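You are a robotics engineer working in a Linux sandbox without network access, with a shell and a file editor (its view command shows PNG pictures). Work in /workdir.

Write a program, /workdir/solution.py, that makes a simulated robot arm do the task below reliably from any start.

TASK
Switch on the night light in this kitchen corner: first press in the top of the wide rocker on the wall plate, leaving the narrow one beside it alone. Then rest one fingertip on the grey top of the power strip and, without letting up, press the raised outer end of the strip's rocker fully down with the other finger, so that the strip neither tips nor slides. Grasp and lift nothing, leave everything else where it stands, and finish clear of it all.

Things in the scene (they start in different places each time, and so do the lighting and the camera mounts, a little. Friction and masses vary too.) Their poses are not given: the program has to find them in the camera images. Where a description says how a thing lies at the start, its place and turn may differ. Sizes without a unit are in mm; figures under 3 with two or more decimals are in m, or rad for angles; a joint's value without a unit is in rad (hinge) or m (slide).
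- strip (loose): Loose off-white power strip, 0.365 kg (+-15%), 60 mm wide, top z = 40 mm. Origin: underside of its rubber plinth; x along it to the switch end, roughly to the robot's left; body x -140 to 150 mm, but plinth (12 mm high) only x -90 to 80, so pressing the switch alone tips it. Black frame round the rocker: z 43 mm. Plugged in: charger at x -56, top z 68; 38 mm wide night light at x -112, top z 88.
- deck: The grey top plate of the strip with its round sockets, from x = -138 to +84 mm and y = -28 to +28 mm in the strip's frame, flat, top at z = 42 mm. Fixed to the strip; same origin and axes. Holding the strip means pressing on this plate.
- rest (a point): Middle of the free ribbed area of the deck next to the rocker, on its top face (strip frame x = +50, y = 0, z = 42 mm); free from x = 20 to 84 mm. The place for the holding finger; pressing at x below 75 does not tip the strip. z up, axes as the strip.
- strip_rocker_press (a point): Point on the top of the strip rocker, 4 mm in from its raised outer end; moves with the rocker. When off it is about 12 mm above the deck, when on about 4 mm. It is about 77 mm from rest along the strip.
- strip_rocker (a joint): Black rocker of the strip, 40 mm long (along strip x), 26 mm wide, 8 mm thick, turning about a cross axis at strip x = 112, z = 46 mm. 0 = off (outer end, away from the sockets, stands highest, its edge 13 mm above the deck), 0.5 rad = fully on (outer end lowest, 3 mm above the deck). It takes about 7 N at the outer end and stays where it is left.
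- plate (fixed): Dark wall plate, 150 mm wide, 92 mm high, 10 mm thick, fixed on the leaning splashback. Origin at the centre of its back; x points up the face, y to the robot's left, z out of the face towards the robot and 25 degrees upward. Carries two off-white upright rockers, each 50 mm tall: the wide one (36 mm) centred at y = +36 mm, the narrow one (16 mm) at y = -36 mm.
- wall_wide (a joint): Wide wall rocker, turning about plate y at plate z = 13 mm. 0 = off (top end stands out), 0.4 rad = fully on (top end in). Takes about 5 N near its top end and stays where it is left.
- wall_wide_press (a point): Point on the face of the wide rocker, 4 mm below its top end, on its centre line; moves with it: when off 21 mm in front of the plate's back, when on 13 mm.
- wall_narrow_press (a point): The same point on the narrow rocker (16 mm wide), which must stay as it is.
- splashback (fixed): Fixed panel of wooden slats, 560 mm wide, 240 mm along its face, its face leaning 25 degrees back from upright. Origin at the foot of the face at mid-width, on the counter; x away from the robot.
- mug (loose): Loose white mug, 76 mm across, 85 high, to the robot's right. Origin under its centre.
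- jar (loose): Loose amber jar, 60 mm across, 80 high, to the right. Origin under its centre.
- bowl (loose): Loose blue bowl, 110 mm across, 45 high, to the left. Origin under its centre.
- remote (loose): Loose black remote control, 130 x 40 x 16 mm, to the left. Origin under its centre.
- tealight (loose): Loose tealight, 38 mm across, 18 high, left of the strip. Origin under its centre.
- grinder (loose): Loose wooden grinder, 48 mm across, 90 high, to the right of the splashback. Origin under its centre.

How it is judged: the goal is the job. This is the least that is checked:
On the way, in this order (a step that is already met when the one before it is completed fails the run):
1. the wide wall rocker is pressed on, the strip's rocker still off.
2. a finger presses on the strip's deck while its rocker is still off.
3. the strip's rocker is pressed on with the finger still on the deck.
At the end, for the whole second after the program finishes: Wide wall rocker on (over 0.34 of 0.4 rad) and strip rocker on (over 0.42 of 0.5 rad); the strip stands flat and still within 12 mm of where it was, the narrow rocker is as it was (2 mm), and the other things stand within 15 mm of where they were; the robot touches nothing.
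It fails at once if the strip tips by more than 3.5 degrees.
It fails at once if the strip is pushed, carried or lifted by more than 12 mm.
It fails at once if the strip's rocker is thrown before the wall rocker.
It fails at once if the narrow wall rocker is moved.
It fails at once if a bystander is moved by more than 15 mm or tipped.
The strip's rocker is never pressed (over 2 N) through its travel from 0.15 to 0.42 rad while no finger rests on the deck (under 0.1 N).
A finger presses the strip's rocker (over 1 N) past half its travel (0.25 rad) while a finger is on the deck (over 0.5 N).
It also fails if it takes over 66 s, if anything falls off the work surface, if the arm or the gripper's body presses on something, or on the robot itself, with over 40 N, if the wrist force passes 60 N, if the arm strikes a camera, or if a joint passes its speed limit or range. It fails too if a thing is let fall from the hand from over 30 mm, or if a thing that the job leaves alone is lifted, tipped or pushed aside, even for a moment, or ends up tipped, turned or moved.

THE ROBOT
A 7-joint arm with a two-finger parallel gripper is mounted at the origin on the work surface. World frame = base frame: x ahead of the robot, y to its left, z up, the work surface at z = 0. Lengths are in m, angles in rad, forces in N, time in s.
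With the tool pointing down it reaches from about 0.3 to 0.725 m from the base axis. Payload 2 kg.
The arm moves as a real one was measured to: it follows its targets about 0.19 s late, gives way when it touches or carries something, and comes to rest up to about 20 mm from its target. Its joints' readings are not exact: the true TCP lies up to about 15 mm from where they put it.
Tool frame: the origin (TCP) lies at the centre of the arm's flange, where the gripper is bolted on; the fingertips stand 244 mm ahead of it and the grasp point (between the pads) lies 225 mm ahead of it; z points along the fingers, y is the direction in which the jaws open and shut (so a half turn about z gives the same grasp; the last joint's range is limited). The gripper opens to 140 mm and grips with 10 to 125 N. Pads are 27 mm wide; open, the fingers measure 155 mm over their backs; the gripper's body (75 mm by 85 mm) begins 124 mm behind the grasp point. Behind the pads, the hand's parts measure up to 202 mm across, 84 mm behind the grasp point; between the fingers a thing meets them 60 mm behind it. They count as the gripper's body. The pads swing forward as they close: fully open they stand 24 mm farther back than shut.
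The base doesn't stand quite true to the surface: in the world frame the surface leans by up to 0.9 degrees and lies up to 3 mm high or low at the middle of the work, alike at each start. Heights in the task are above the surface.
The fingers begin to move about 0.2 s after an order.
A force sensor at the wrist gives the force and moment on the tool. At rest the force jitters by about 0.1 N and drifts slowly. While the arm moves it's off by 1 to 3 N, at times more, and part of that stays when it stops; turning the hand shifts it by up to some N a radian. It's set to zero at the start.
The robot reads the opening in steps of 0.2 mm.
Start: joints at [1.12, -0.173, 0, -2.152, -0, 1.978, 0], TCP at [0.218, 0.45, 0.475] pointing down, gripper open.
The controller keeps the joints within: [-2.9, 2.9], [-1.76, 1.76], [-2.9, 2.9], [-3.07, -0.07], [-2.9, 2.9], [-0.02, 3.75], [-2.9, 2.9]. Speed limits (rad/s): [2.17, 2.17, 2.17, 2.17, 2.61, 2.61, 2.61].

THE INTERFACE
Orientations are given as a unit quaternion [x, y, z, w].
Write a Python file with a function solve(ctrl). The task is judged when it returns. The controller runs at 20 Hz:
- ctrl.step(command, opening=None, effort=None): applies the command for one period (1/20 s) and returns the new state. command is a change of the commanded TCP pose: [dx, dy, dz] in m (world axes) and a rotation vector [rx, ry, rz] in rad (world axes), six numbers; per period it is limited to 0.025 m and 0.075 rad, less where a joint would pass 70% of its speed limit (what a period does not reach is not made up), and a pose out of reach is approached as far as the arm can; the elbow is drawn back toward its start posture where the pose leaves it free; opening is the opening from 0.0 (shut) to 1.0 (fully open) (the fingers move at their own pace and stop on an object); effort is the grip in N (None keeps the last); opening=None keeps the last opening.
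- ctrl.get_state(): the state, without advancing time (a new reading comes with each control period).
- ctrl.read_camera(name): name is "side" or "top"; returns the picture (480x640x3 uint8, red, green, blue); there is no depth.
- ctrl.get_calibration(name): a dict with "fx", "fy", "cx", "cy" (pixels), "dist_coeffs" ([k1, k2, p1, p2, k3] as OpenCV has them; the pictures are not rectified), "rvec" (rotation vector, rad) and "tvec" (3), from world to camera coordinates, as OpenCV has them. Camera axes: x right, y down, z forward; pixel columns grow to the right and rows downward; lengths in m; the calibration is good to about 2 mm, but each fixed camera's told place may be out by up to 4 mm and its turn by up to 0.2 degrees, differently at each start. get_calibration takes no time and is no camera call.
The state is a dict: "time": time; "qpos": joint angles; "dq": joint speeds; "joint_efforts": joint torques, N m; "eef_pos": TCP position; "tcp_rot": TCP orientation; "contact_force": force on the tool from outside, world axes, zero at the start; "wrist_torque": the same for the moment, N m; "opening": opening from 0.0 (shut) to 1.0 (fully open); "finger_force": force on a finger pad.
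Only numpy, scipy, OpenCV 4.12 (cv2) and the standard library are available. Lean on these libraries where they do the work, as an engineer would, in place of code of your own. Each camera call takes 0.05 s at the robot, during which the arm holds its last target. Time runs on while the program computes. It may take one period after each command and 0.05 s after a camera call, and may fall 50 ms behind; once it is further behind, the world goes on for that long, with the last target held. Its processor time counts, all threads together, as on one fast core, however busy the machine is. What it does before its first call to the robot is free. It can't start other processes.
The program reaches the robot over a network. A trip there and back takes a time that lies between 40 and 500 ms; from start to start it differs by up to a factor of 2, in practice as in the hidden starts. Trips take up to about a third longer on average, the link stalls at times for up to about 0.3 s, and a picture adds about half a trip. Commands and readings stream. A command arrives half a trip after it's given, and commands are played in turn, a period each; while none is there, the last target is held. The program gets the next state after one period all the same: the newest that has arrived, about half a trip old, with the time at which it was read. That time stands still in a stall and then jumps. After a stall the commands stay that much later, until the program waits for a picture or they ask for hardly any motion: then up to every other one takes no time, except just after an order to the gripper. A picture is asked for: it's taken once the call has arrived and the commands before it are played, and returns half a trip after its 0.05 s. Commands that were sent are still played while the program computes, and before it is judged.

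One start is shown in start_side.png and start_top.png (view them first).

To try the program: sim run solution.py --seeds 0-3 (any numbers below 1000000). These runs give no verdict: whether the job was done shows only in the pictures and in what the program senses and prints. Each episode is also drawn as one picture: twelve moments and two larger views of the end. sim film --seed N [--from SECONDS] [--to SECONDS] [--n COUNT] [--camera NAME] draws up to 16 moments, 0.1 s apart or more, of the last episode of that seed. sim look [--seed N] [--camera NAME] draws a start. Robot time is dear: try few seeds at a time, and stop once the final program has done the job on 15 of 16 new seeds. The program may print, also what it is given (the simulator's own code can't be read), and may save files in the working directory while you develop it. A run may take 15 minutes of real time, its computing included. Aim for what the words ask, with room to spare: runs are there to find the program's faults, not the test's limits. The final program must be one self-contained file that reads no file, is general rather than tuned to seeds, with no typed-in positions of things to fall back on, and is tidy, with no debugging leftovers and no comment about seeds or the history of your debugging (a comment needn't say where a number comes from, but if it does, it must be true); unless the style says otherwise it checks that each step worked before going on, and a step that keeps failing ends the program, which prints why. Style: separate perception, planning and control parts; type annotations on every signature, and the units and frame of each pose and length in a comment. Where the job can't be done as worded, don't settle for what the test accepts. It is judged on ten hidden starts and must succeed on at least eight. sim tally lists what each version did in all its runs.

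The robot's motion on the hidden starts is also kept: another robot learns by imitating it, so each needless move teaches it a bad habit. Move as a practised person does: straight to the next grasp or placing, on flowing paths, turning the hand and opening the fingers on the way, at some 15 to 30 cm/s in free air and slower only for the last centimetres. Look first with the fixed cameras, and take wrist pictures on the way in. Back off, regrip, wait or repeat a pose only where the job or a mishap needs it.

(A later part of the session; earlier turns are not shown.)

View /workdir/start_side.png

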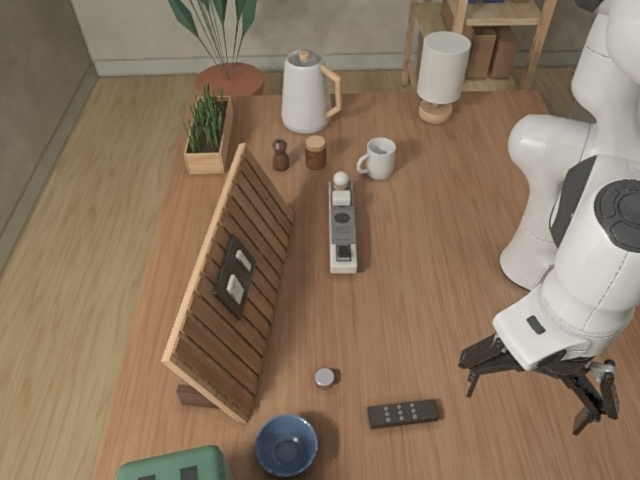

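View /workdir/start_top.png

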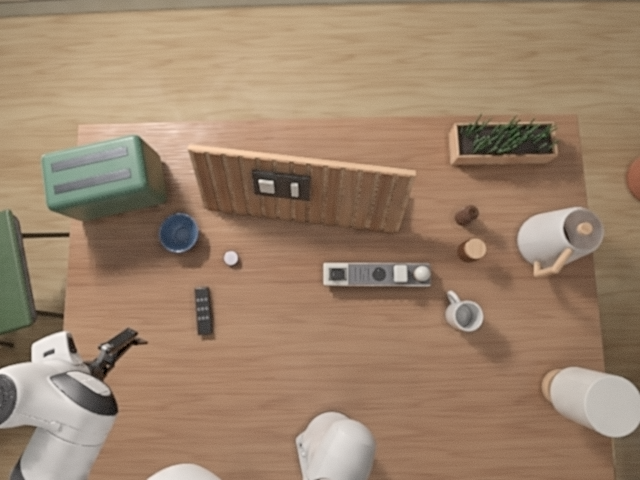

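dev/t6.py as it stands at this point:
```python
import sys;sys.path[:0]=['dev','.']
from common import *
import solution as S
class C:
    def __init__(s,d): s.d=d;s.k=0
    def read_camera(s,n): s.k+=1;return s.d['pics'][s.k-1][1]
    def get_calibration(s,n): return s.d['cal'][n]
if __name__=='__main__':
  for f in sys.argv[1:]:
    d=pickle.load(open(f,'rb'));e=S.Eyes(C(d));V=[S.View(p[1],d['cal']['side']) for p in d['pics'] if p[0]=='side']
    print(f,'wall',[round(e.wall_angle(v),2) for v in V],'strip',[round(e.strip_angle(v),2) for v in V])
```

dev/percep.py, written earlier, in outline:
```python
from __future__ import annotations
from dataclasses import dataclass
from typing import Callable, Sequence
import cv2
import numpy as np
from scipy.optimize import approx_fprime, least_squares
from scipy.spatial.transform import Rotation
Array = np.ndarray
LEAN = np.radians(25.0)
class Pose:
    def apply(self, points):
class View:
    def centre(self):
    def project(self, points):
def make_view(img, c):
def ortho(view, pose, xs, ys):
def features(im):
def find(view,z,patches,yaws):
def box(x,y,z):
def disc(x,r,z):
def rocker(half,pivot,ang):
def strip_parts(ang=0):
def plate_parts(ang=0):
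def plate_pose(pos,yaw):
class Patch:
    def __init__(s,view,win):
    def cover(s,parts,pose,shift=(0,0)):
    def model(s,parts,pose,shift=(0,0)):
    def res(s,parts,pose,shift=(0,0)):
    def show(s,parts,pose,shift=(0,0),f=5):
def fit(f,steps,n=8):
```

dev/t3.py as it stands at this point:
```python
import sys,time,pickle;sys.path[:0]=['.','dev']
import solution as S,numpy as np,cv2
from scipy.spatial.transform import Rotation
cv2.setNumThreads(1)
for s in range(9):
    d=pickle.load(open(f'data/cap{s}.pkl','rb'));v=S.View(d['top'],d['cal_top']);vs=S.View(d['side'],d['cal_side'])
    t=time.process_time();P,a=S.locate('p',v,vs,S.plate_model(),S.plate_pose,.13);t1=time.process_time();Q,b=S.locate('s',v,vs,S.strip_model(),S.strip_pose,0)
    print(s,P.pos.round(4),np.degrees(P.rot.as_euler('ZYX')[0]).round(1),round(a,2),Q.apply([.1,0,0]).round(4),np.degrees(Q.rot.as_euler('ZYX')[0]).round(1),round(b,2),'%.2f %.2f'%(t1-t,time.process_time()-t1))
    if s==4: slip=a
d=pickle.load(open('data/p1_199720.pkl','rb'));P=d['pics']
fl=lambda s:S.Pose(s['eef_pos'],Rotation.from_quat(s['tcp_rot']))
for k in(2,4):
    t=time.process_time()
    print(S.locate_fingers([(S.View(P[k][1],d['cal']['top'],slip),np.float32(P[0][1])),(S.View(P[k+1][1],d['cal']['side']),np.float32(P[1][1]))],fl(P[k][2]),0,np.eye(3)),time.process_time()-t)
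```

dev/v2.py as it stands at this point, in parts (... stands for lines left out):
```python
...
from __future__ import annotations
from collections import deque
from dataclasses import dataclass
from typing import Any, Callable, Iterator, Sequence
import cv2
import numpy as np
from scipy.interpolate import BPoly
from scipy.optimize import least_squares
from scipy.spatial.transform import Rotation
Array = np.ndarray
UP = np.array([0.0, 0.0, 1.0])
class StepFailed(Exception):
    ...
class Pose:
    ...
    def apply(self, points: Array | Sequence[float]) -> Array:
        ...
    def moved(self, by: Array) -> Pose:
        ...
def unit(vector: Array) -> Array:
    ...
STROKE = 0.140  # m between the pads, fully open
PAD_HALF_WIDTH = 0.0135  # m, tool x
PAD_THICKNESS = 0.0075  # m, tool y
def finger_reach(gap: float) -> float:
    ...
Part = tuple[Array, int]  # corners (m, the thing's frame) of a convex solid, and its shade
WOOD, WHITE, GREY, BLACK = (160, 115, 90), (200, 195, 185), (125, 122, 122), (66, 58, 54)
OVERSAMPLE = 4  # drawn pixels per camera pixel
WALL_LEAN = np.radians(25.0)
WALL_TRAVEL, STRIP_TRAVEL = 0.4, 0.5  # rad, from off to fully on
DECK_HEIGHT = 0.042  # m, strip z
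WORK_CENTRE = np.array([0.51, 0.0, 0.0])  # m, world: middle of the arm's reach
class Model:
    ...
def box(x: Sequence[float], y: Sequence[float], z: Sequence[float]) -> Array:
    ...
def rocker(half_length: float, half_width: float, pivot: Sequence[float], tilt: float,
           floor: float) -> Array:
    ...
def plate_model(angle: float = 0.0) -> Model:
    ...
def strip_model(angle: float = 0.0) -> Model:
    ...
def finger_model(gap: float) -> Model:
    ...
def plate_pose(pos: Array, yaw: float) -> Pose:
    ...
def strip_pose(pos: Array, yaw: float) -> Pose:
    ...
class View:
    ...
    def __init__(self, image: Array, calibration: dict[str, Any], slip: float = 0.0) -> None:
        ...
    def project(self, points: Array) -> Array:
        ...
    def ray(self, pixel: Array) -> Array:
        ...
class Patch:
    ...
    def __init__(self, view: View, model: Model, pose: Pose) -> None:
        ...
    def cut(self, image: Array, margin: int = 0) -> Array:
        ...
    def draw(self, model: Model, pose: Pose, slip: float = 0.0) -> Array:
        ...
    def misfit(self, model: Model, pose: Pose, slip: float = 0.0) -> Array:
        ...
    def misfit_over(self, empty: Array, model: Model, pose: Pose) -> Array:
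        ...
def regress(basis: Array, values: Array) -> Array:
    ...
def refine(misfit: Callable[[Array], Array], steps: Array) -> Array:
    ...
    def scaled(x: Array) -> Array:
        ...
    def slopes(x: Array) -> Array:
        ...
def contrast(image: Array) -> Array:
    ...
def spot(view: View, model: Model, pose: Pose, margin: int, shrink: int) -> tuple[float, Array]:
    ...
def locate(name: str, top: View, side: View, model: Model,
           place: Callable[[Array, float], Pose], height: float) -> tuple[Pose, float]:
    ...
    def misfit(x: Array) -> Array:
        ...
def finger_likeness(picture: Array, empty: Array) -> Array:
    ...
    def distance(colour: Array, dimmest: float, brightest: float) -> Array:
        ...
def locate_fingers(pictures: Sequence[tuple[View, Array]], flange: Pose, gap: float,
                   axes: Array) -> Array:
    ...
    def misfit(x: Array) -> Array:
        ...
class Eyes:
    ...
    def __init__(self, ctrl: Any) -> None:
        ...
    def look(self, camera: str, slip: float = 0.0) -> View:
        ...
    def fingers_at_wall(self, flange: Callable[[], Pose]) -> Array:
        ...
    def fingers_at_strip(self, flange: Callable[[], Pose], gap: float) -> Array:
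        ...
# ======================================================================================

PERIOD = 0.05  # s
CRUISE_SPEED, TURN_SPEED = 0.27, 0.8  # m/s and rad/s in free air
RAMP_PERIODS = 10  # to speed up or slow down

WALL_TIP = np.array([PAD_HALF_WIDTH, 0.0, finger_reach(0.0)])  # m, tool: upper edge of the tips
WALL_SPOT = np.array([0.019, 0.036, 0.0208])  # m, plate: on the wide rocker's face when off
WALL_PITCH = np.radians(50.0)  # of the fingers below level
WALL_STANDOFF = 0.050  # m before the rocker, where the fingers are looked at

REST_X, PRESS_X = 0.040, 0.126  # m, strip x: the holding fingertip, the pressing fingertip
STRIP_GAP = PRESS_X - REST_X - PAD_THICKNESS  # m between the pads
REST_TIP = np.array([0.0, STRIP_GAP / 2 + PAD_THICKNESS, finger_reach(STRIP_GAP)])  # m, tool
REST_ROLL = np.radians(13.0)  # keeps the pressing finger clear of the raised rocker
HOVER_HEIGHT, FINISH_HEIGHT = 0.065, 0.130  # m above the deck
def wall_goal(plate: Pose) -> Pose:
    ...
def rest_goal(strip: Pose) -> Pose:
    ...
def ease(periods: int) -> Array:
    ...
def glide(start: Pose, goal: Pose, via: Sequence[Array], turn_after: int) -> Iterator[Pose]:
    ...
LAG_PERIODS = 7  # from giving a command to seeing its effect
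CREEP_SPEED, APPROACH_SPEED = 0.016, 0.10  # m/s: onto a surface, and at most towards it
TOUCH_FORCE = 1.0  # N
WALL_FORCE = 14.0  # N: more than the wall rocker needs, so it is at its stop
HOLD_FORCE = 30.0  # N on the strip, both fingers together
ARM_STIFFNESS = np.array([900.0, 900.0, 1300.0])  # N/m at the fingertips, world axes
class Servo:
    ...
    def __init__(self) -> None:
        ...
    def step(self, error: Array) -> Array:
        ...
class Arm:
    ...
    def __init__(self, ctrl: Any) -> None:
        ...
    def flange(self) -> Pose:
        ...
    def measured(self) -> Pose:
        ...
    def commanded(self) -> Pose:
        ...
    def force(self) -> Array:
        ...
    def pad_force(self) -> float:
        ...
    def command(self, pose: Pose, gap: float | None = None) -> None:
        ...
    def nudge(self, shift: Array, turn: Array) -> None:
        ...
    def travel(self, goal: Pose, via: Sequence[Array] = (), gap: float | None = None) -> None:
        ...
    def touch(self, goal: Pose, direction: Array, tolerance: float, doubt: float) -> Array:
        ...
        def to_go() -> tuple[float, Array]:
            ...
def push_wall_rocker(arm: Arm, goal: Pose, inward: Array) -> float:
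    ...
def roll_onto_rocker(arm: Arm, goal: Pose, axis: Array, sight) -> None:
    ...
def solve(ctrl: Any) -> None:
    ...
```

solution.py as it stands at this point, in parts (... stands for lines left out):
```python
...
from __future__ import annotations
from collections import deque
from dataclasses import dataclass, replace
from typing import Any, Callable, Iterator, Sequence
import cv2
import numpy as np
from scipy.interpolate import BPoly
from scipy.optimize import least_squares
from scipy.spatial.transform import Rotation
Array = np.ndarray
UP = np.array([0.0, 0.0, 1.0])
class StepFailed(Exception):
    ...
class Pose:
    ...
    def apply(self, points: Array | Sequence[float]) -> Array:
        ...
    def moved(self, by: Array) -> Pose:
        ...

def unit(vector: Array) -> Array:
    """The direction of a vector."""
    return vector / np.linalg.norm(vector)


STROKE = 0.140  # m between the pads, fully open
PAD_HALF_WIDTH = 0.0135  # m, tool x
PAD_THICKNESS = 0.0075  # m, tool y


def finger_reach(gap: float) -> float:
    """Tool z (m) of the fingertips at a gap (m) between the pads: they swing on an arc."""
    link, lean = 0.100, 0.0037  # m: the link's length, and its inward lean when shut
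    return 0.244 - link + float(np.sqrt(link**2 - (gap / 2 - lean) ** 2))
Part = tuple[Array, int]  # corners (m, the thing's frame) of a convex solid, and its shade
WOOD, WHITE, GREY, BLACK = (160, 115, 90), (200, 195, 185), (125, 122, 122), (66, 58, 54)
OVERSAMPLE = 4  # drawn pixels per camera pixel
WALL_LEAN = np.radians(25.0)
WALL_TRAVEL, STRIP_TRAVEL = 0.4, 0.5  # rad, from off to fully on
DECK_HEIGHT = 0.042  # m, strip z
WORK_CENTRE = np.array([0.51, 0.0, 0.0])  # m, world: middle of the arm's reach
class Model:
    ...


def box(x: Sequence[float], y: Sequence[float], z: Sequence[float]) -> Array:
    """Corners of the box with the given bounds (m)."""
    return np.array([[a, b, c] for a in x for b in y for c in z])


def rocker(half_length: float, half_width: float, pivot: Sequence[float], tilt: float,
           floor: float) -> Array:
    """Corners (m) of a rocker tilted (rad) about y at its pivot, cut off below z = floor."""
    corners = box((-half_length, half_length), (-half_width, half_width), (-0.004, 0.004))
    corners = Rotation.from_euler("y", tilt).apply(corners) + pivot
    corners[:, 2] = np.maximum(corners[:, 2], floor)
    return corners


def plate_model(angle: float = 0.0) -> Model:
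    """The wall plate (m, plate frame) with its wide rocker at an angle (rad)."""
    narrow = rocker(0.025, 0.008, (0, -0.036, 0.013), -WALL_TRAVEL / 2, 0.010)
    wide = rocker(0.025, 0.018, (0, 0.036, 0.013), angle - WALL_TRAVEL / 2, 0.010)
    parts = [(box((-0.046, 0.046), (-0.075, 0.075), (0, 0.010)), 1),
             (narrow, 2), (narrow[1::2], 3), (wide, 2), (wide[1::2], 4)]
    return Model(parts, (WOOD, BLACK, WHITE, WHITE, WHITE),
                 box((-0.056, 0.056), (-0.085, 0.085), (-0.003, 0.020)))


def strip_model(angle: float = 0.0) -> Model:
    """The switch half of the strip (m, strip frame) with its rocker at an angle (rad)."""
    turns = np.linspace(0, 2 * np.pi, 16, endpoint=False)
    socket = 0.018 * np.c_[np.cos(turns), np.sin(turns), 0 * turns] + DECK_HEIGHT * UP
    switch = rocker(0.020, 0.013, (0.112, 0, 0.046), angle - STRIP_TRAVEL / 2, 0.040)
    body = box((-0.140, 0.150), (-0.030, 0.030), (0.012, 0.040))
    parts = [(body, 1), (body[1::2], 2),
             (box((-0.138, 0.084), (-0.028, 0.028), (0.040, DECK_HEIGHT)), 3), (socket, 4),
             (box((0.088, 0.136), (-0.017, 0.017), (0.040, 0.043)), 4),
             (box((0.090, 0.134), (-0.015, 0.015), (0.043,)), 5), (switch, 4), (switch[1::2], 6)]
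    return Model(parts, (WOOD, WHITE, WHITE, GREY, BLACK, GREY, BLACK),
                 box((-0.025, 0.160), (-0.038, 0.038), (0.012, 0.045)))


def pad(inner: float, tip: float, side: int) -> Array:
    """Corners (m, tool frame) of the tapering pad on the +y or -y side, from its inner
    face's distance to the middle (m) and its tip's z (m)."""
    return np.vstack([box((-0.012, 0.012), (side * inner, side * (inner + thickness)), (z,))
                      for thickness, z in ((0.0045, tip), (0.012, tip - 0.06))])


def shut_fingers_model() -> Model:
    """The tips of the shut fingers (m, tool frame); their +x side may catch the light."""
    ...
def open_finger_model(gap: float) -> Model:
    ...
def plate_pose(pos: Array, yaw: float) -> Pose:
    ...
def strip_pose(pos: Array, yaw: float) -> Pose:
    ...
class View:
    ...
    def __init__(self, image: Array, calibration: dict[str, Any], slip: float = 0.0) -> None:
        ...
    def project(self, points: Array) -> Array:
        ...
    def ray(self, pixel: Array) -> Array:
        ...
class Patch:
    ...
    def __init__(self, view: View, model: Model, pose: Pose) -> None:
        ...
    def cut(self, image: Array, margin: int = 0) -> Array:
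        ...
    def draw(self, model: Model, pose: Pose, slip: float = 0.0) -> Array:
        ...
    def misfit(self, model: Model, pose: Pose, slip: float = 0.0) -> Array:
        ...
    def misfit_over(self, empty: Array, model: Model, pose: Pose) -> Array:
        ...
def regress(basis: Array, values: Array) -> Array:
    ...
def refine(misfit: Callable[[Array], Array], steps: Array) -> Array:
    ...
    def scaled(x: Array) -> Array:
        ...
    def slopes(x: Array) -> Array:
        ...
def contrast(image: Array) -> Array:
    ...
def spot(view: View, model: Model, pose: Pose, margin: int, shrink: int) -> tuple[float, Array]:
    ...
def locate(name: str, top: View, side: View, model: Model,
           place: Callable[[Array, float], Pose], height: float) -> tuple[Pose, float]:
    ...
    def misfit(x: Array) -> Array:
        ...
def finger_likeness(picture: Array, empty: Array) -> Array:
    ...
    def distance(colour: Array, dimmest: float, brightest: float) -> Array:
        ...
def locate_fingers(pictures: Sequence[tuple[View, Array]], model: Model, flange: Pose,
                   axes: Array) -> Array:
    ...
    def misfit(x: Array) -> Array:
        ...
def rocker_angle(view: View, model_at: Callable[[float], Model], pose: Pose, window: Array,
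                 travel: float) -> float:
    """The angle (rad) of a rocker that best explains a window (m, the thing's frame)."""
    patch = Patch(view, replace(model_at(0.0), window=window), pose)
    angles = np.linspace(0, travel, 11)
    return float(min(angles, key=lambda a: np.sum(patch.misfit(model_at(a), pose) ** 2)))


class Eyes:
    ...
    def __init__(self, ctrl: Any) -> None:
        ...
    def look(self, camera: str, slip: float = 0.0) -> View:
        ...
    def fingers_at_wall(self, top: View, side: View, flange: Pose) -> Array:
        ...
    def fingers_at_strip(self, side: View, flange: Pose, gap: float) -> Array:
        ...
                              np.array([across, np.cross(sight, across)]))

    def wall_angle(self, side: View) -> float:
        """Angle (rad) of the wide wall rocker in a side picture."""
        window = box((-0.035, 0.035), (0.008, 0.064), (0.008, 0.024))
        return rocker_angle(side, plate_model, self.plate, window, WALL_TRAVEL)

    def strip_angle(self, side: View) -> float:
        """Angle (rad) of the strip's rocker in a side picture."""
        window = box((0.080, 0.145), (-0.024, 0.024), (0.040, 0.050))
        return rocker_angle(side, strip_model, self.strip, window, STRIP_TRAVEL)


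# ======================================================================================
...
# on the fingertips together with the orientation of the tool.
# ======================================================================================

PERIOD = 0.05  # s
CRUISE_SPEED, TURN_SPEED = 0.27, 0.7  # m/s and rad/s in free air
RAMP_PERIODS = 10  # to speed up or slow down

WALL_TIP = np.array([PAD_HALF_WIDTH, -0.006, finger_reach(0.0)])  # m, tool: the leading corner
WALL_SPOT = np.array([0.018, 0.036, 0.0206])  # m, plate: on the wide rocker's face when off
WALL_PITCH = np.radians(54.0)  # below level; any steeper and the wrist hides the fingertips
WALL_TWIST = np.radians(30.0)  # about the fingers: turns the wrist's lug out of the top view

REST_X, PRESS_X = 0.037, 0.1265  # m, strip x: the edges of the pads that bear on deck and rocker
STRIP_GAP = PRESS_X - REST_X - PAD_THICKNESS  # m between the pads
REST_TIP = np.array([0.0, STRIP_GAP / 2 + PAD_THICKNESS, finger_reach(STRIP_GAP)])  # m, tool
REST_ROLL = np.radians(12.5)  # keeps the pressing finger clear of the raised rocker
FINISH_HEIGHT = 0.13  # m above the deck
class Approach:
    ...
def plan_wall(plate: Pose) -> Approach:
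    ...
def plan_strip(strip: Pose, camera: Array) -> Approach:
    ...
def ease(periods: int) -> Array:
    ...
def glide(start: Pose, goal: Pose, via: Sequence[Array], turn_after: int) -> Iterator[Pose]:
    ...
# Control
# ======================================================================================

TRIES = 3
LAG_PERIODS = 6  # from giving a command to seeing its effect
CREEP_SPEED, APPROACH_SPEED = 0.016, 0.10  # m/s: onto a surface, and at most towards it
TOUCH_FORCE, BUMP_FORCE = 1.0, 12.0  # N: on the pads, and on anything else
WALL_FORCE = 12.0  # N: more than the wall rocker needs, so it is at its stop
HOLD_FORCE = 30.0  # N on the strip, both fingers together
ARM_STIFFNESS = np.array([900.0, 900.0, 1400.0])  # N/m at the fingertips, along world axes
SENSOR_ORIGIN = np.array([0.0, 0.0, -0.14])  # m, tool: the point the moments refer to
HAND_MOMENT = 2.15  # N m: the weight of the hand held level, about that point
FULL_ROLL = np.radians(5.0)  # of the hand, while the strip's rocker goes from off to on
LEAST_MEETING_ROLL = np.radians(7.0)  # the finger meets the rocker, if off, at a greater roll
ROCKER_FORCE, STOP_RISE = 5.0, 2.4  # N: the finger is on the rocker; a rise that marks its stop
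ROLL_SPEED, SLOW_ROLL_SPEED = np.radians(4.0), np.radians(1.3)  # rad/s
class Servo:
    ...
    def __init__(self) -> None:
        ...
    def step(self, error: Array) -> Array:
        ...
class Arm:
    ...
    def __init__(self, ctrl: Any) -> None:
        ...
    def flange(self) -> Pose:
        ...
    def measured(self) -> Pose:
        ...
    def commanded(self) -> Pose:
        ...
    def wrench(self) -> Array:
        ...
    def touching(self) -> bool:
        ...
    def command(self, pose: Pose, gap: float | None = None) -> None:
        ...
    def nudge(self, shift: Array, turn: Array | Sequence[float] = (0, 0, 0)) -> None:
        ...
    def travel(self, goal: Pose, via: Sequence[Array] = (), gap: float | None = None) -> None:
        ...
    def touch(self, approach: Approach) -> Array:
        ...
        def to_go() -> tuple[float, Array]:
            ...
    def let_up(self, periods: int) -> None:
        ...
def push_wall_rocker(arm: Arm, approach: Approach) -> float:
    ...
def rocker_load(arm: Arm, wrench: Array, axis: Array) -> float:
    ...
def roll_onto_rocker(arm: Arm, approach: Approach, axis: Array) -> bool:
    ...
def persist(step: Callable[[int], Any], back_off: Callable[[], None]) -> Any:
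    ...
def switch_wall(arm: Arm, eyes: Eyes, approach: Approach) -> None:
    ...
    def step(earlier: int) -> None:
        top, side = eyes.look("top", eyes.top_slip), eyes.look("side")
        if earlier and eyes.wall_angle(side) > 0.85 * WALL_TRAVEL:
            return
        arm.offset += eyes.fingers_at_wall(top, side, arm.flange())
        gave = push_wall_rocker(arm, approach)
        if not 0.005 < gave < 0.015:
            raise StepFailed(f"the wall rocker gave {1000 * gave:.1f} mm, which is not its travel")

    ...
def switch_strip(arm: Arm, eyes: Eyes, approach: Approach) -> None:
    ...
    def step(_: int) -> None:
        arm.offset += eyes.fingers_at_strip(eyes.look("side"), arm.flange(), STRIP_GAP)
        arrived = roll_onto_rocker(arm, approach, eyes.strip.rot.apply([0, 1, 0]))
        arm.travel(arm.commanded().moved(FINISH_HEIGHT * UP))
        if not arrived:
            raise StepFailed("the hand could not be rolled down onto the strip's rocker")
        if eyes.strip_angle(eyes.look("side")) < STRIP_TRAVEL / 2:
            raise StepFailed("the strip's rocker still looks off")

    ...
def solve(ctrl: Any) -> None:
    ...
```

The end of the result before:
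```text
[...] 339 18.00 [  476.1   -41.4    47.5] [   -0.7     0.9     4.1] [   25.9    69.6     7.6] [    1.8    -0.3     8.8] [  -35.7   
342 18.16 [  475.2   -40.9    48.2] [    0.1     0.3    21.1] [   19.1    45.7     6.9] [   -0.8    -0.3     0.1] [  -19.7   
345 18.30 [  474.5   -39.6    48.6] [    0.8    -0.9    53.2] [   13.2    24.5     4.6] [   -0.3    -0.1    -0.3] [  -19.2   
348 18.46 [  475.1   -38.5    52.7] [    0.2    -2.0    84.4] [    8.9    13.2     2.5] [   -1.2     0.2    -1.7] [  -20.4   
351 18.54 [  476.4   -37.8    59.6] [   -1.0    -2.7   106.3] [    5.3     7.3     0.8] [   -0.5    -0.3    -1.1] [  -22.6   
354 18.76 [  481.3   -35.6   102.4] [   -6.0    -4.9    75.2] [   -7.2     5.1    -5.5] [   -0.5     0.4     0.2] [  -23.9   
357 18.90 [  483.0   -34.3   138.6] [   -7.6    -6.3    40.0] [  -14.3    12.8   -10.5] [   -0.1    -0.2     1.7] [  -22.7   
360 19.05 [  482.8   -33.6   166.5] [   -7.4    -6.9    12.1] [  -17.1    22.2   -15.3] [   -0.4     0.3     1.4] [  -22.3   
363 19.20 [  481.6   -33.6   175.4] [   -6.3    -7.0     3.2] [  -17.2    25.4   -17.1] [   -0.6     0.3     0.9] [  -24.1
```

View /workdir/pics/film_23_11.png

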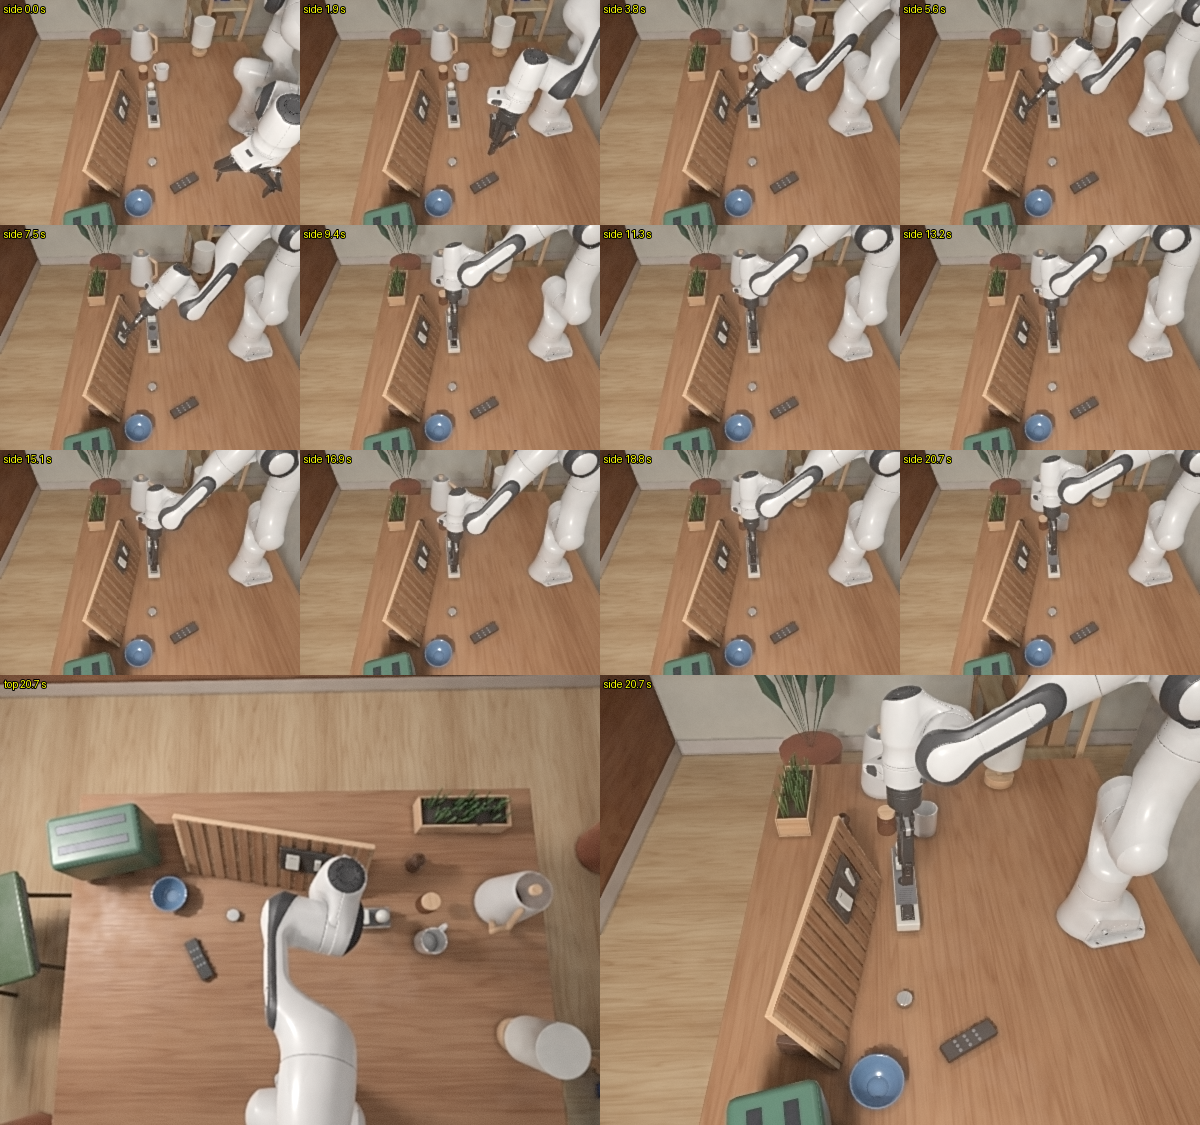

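```bash
cd /workdir; cat > dev/t11.py <<'E'
import sys;sys.path[:0]=['dev','.']
from t6 import *
from percep import montage,ortho
ims=[]
for f in sys.argv[1:]:
    d=pickle.load(open(f,'rb'));e=S.Eyes(C(d));V=[S.View(p[1],d['cal']['side']) for p in d['pics'] if p[0]=='side']
    if 'touch' not in [a[0] for _,a in d['notes']]: continue
    out=[]
    for v,a in((V[0],0),(V[-1],.5)):
        r=Rot.from_euler('y',a-.25);P=S.Pose(e.strip.apply(r.apply([0,0,.004])+[.112,0,.046]),e.strip.rot*r)
        xs=np.arange(-.03,.04,.00025);im=ortho(v,P,xs,np.arange(-.02,.02,.00025))
        pr=im[64:96].mean((0,2));k=(xs>.003)&(xs<.0175);out.append(xs[k][np.argmax(pr[k])]*1e3)
        im=im*1.6;im[:,[40,200]]=(0,255,0);ims.append(im)
    print(f,np.round(out,2))
montage(ims,6)
E
OMP_NUM_THREADS=1 python3 dev/t11.py data/r*.pkl
```

View /tmp/a.png

```text
data/r1_199720.pkl [12.   12.25]
data/r2_178580.pkl [12.25 12.25]
data/r2_200352.pkl [12.25 11.5 ]
data/r2_203291.pkl [12.5  12.25]
data/r3_195575.pkl [12.5  12.25]
data/r3_198280.pkl [12.5 12.5]
data/r3_217722.pkl [17.25 13.  ]
data/r4_196973.pkl [11.5  12.25]
data/r4_200352.pkl [12.25 11.5 ]
data/r4_203291.pkl [12.5  12.25]
data/r4_211670.pkl [12.25 12.  ]
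```

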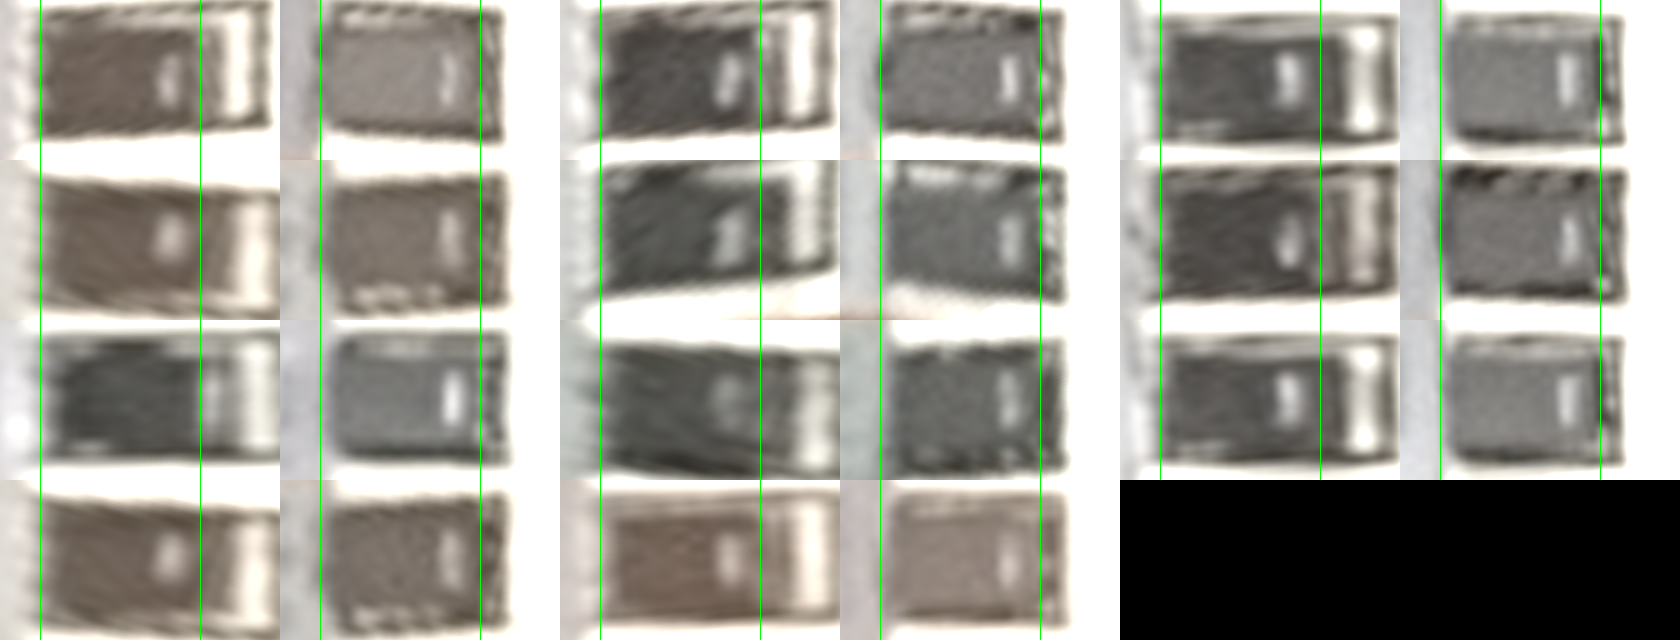

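```bash
cd /workdir; cat > dev/t12.py <<'E'
import sys;sys.path[:0]=['dev','.']
from t6 import *
from dataclasses import replace
D=[]
for f in sys.argv[1:]:
    d=pickle.load(open(f,'rb'));e=S.Eyes(C(d));V=[S.View(p[1],d['cal']['side']) for p in d['pics'] if p[0]=='side']
    if 'touch' in [a[0] for _,a in d['notes']]: D.append((e,V[0],V[-1]))
def var(top,gapsh,mark,gx,gy):
    def m(a):
        M=S.strip_model(a);P=list(M.parts)
        P[5]=(S.box((0.090,gx),(-gy,gy),(0.043,)),gapsh)
        if not top: P=P[:-1]
        if mark: P.append((Rot.from_euler('y',a-.25).apply(S.box((.0117,.0127),(-.005,.005),(.004,)))+[.112,0,.046],gapsh))
        return replace(M,parts=P)
    return m
W=S.box((0.080, 0.145), (-0.024, 0.024), (0.040, 0.050))
for v in[(1,5,0,.134,.015),(0,5,0,.134,.015),(0,2,0,.134,.015),(0,2,0,.133,.014),(1,2,0,.133,.014),(0,2,1,.133,.014),(0,2,1,.132,.014),(1,2,1,.132,.014)]:
    m=var(*v);print(v)
    for k in(1,2):
        o=[]
        for x in D:
            p=S.Patch(x[k],replace(m(0),window=W),x[0].strip);c=np.array([np.sum(p.misfit(m(a),x[0].strip)**2) for a in np.linspace(0,.5,11)]);o.append('%.2f/%.2f'%(c.argmin()*.05,c[0]/c[-1]))
        print('  ',*o)
E
OMP_NUM_THREADS=1 python3 dev/t12.py data/r*.pkl
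```

```text
(1, 5, 0, 0.134, 0.015)
   0.00/0.39 0.00/0.41 0.00/0.64 0.00/0.37 0.00/0.52 0.00/0.59 0.00/0.36 0.00/0.70 0.00/0.64 0.00/0.37 0.00/0.44
   0.50/1.40 0.50/1.57 0.35/1.13 0.40/1.28 0.50/1.24 0.50/1.32 0.30/1.12 0.25/1.04 0.35/1.13 0.40/1.37 0.30/1.23
(0, 5, 0, 0.134, 0.015)
   0.00/0.47 0.00/0.48 0.00/0.64 0.00/0.37 0.00/0.51 0.00/0.59 0.00/0.47 0.00/0.68 0.00/0.64 0.00/0.37 0.00/0.46
   0.50/1.40 0.50/1.56 0.35/1.13 0.40/1.31 0.50/1.25 0.40/1.33 0.30/1.16 0.30/1.05 0.35/1.13 0.40/1.40 0.35/1.24
(0, 2, 0, 0.134, 0.015)
   0.00/0.50 0.00/0.50 0.00/0.68 0.05/0.40 0.00/0.50 0.10/0.73 0.00/0.50 0.05/0.69 0.00/0.68 0.05/0.40 0.00/0.47
   0.35/1.89 0.30/2.03 0.35/1.52 0.35/2.45 0.40/1.98 0.35/1.43 0.35/1.70 0.30/1.56 0.35/1.55 0.35/2.60 0.35/1.82
(0, 2, 0, 0.133, 0.014)
   0.00/0.36 0.00/0.37 0.00/0.53 0.00/0.28 0.00/0.44 0.00/0.54 0.00/0.39 0.05/0.56 0.00/0.53 0.00/0.28 0.00/0.31
   0.35/2.65 0.50/2.70 0.35/1.78 0.35/3.15 0.50/1.95 0.35/1.61 0.30/1.92 0.30/1.60 0.35/1.84 0.35/3.45 0.35/2.56
(1, 2, 0, 0.133, 0.014)
   0.00/0.28 0.00/0.30 0.00/0.53 0.00/0.27 0.00/0.43 0.00/0.55 0.00/0.32 0.05/0.56 0.00/0.53 0.00/0.27 0.00/0.28
   0.40/2.81 0.50/2.62 0.25/1.77 0.35/3.08 0.50/1.99 0.50/1.66 0.35/1.98 0.30/1.58 0.25/1.82 0.35/3.41 0.35/2.58
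(0, 2, 1, 0.133, 0.014)
   0.00/0.32 0.00/0.32 0.00/0.45 0.00/0.24 0.00/0.39 0.00/0.47 0.00/0.44 0.00/0.53 0.00/0.45 0.00/0.24 0.00/0.27
   0.40/3.07 0.50/3.50 0.35/2.03 0.40/3.88 0.50/2.13 0.35/1.80 0.50/2.60 0.30/1.72 0.35/2.09 0.40/4.46 0.35/3.21
(0, 2, 1, 0.132, 0.014)
   0.00/0.34 0.00/0.34 0.00/0.44 0.00/0.31 0.00/0.41 0.00/0.42 0.00/0.50 0.00/0.54 0.00/0.44 0.00/0.31 0.00/0.33
   0.40/2.79 0.45/2.77 0.35/1.75 0.40/3.24 0.50/1.89 0.35/1.56 0.50/2.18 0.30/1.45 0.35/1.81 0.40/3.64 0.35/2.38
(1, 2, 1, 0.132, 0.014)
   0.00/0.21 0.00/0.23 0.00/0.42 0.00/0.25 0.00/0.37 0.00/0.40 0.00/0.36 0.00/0.53 0.00/0.42 0.00/0.25 0.00/0.26
   0.40/2.73 0.45/2.72 0.35/1.72 0.40/3.16 0.50/2.01 0.45/1.54 0.50/2.23 0.30/1.43 0.35/1.77 0.40/3.57 0.35/2.33
```

```bash
cd /workdir; python3 - <<'E'
s=open('solution.py').read()
def rep(a,b):
    global s
    assert s.count(a)==1,a
    s=s.replace(a,b)
a=s.index('def strip_model');b=s.index('def pad(')
s=s[:a]+'''def strip_model(angle: float = 0.0) -> Model:
    """The switch half of the strip (m, strip frame) with its rocker at an angle (rad)."""
    turns = np.linspace(0, 2 * np.pi, 16, endpoint=False)
    socket = 0.018 * np.c_[np.cos(turns), np.sin(turns), 0 * turns] + DECK_HEIGHT * UP
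    body = box((-0.140, 0.150), (-0.030, 0.030), (0.012, 0.040))
    deck = box((-0.138, 0.084), (-0.028, 0.028), (0.040, DECK_HEIGHT))
    frame = box((0.088, 0.136), (-0.017, 0.017), (0.040, 0.043))
    well = box((0.090, 0.133), (-0.014, 0.014), (0.043,))
    switch, mark = (tilted(solid, (0.112, 0, 0.046), angle - STRIP_TRAVEL / 2, 0.040)
                    for solid in (box((-0.020, 0.020), (-0.013, 0.013), (-0.004, 0.004)),
                                  box((0.0117, 0.0127), (-0.005, 0.005), (0.004,))))
    parts = [(body, 1), (body[1::2], 2), (deck, 3), (socket, 4), (frame, 4), (well, 2),
             (switch, 4), (mark, 2)]
    return Model(parts, (WOOD, WHITE, WHITE, GREY, BLACK),
                 box((-0.025, 0.160), (-0.038, 0.038), (0.012, 0.045)))


'''+s[b:]
a=s.index('def rocker(');b=s.index('    parts = [(box((-0.046')
s=s[:a]+'''def tilted(corners: Array, pivot: Sequence[float], tilt: float, floor: float) -> Array:
    """A rocker's corners (m) tilted (rad) about y, put on its pivot (m, the thing's frame)
    and cut off below z = floor (m)."""
    corners = Rotation.from_euler("y", tilt).apply(corners) + pivot
    corners[:, 2] = np.maximum(corners[:, 2], floor)
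    return corners


def plate_model(angle: float = 0.0) -> Model:
    """The wall plate (m, plate frame) with its wide rocker at an angle (rad)."""
    narrow, wide = (tilted(box((-0.025, 0.025), (-half, half), (-0.004, 0.004)), (0, y, 0.013),
                           turn - WALL_TRAVEL / 2, 0.010)
                    for half, y, turn in ((0.008, -0.036, 0.0), (0.018, 0.036, angle)))
'''+s[b:]
rep('''bounds (m)."""''','''bounds (m); every second one is on top."""''')
rep('''                 travel: float) -> float:
    """The angle (rad) of a rocker that best explains a window (m, the thing's frame)."""''','''                 angles: Sequence[float]) -> float:
    """Which of a rocker's angles (rad) best explains a window (m, the thing's frame)."""''')
rep("    angles = np.linspace(0, travel, 11)\n","")
rep("window, WALL_TRAVEL)","window, np.linspace(0, WALL_TRAVEL, 11))")
rep('''    def strip_angle(self, side: View) -> float:
        """Angle (rad) of the strip's rocker in a side picture."""''','''    def strip_is_on(self, side: View) -> bool:
        """Whether the strip's rocker looks more on than off in a side picture."""''')
rep("window, STRIP_TRAVEL)","window, (0.0, STRIP_TRAVEL)) > 0")
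rep('''if eyes.strip_angle(eyes.look("side")) < STRIP_TRAVEL / 2:''','''if not eyes.strip_is_on(eyes.look("side")):''')
rep("[PAD_HALF_WIDTH, -0.006, finger","[0.0125, -0.004, finger")
rep("PAD_HALF_WIDTH = 0.0135  # m, tool x\n","")
rep("[0.018, 0.036, 0.0206]","[0.019, 0.036, 0.0208]")
rep("WALL_FORCE = 12.0","WALL_FORCE = 13.0")
rep("0.005 < gave < 0.015","0.0045 < gave < 0.015")
open('solution.py','w').write(s)
E
OMP_NUM_THREADS=1 python3 dev/t3.py 2>&1 | head -9
for s in $(seq 12 47); do f=$(sim look --seed $s --camera top | awk '{print $2}'); mv $f looks/${s}_top.png; done
cat > dev/t13.py <<'E'
import sys;sys.path[:0]=['dev','.']
from t6 import *
from percep import montage
cal=pickle.load(open('data/cap5.pkl','rb'))['cal_top'];ims=[]
for s in range(48):
    v=S.View(cv2.imread(f'looks/{s}_top.png')[...,::-1].copy(),cal);im=v.image.copy();o=[]
    for m,pl,h in((S.plate_model(),S.plate_pose,.13),(S.strip_model(),S.strip_pose,0)):
        Y=np.radians(np.arange(-50,51,10));F=[S.spot(v,m,pl(S.WORK_CENTRE+h*S.UP,y),150,3) for y in Y];k=np.argmax([f[0] for f in F]);r=F[k][1];p=v.centre+r*(h-v.centre[2])/r[2]
        cv2.polylines(im,[cv2.convexHull(np.int32(v.project(pl(p,Y[k]).apply(m.window))))],True,(0,255,0));o+=['%.2f'%F[k][0],'%3d'%np.degrees(Y[k]).round(),p[:2].round(2)]
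    print(s,*o);ims.append(im[120:320,170:470])
montage(ims,6)
E
OMP_NUM_THREADS=1 python3 dev/t13.py
```

View /tmp/a.png

```text
0 [0.6963 0.0348 0.1427] -7.9 -2.52 [0.408  0.1028 0.0038] 101.1 -2.08 0.48 0.54
1 [0.6927 0.0478 0.1522] -9.5 2.2 [0.505  0.0917 0.0111] 92.6 2.26 0.52 0.49
2 [0.6333 0.1076 0.1418] 14.2 -0.35 [ 0.5025 -0.0267 -0.0012] 107.0 0.17 0.45 0.51
3 [ 0.6061 -0.0502  0.1437] 15.5 -0.31 [ 0.4352 -0.0359  0.0031] 88.8 -0.28 0.50 0.53
4 [0.5957 0.076  0.1474] 18.0 -0.16 [0.4137 0.1104 0.0081] 101.7 -0.09 0.53 0.49
5 [ 0.6701 -0.0018  0.1443] 11.6 0.38 [ 0.4501 -0.0513  0.0008] 123.4 0.42 0.44 0.53
6 [0.6384 0.2104 0.1432] 13.7 0.43 [5.359e-01 9.850e-02 1.000e-04] 102.0 0.22 0.47 0.43
7 [0.6663 0.056  0.1423] 1.4 -0.18 [0.4168 0.1799 0.0005] 105.5 -0.37 0.47 0.53
8 [0.6688 0.2256 0.1483] 19.5 -0.7 [ 0.594  -0.0686  0.0055] 76.4 -0.42 0.48 0.58
0 0.86 -10 [0.7  0.04] 0.94  10 [0.42 0.01]
1 0.83 -10 [0.68 0.04] 0.79   0 [ 0.49 -0.02]
2 0.81  10 [0.63 0.11] 0.82  20 [ 0.53 -0.12]
3 0.77  10 [ 0.62 -0.08] 0.83   0 [ 0.44 -0.17]
4 0.78  10 [0.59 0.05] 0.87  10 [ 0.42 -0.01]
5 0.81  10 [ 0.67 -0.  ] 0.76  30 [ 0.5  -0.14]
6 0.86  10 [0.63 0.21] 0.94  10 [ 0.54 -0.  ]
7 0.85   0 [0.67 0.03] 0.85  10 [0.44 0.07]
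8 0.77  20 [0.69 0.24] 0.89 -20 [ 0.56 -0.16]
9 0.77  10 [0.62 0.08] 0.85 -10 [ 0.42 -0.07]
10 0.83   0 [0.73 0.03] 0.89   0 [ 0.55 -0.03]
11 0.86 -10 [ 0.62 -0.02] 0.88   0 [ 0.46 -0.15]
12 0.78 -10 [ 0.67 -0.03] 0.86 -20 [ 0.38 -0.18]
13 0.71  20 [ 0.69 -0.02] 0.85  30 [ 0.51 -0.15]
14 0.78  10 [0.6  0.11] 0.76  20 [0.46 0.04]
15 0.72  10 [0.7  0.02] 0.82  20 [ 0.58 -0.19]
16 0.76 -20 [ 0.69 -0.02] 0.75  30 [0.46 0.04]
17 0.87 -20 [ 0.6  -0.21] 0.84 -10 [ 0.46 -0.02]
18 0.82   0 [0.59 0.1 ] 0.73   0 [ 0.45 -0.12]
19 0.84   0 [ 0.7  -0.04] 0.89  20 [ 0.46 -0.02]
20 0.83 -20 [0.68 0.03] 0.90 -20 [ 0.52 -0.06]
21 0.84   0 [0.64 0.14] 0.92 -20 [ 0.38 -0.22]
22 0.78  30 [0.71 0.  ] 0.95  10 [ 0.51 -0.13]
23 0.86 -20 [0.68 0.08] 0.88   0 [0.43 0.02]
24 0.76  20 [0.68 0.04] 0.87 -10 [ 0.53 -0.22]
25 0.71 -20 [ 0.51 -0.17] 0.46 -50 [0.25 0.32]
26 0.82   0 [0.72 0.1 ] 0.89 -50 [ 0.4  -0.21]
27 0.87 -10 [0.68 0.12] 0.86  30 [ 0.46 -0.24]
28 0.83  20 [ 0.7  -0.01] 0.91  20 [ 0.49 -0.09]
29 0.78  10 [ 0.69 -0.06] 0.94 -10 [ 0.52 -0.19]
30 0.77 -10 [0.61 0.05] 0.82   0 [ 0.47 -0.07]
31 0.72  20 [0.54 0.14] 0.87   0 [ 0.42 -0.12]
32 0.77  20 [0.7  0.07] 0.86  20 [0.57 0.03]
33 0.84  10 [0.68 0.05] 0.90  10 [ 0.52 -0.03]
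34 0.89   0 [0.64 0.11] 0.88  10 [ 0.43 -0.03]
35 0.81 -30 [ 0.53 -0.23] 0.80  20 [0.44 0.08]
36 0.81 -20 [ 0.65 -0.03] 0.93 -30 [ 0.47 -0.05]
37 0.83  20 [0.7  0.03] 0.91 -40 [ 0.52 -0.22]
38 0.78 -10 [0.69 0.18] 0.81   0 [ 0.46 -0.15]
39 0.87 -20 [ 0.67 -0.03] 0.82  20 [0.46 0.07]
40 0.85  20 [0.67 0.02] 0.94 -20 [ 0.47 -0.18]
41 0.74  10 [0.68 0.1 ] 0.84  20 [0.54 0.06]
42 0.73 -20 [ 0.68 -0.2 ] 0.79  10 [ 0.53 -0.01]
43 0.77  10 [ 0.7 -0. ] 0.90   0 [ 0.48 -0.01]
44 0.89   0 [ 0.59 -0.06] 0.93  10 [ 0.43 -0.11]
45 0.84   0 [0.72 0.06] 0.93   0 [ 0.43 -0.01]
46 0.87 -10 [ 0.71 -0.  ] 0.86 -10 [ 0.49 -0.02]
47 0.84  10 [0.68 0.17] 0.94  20 [0.55 0.11]
```

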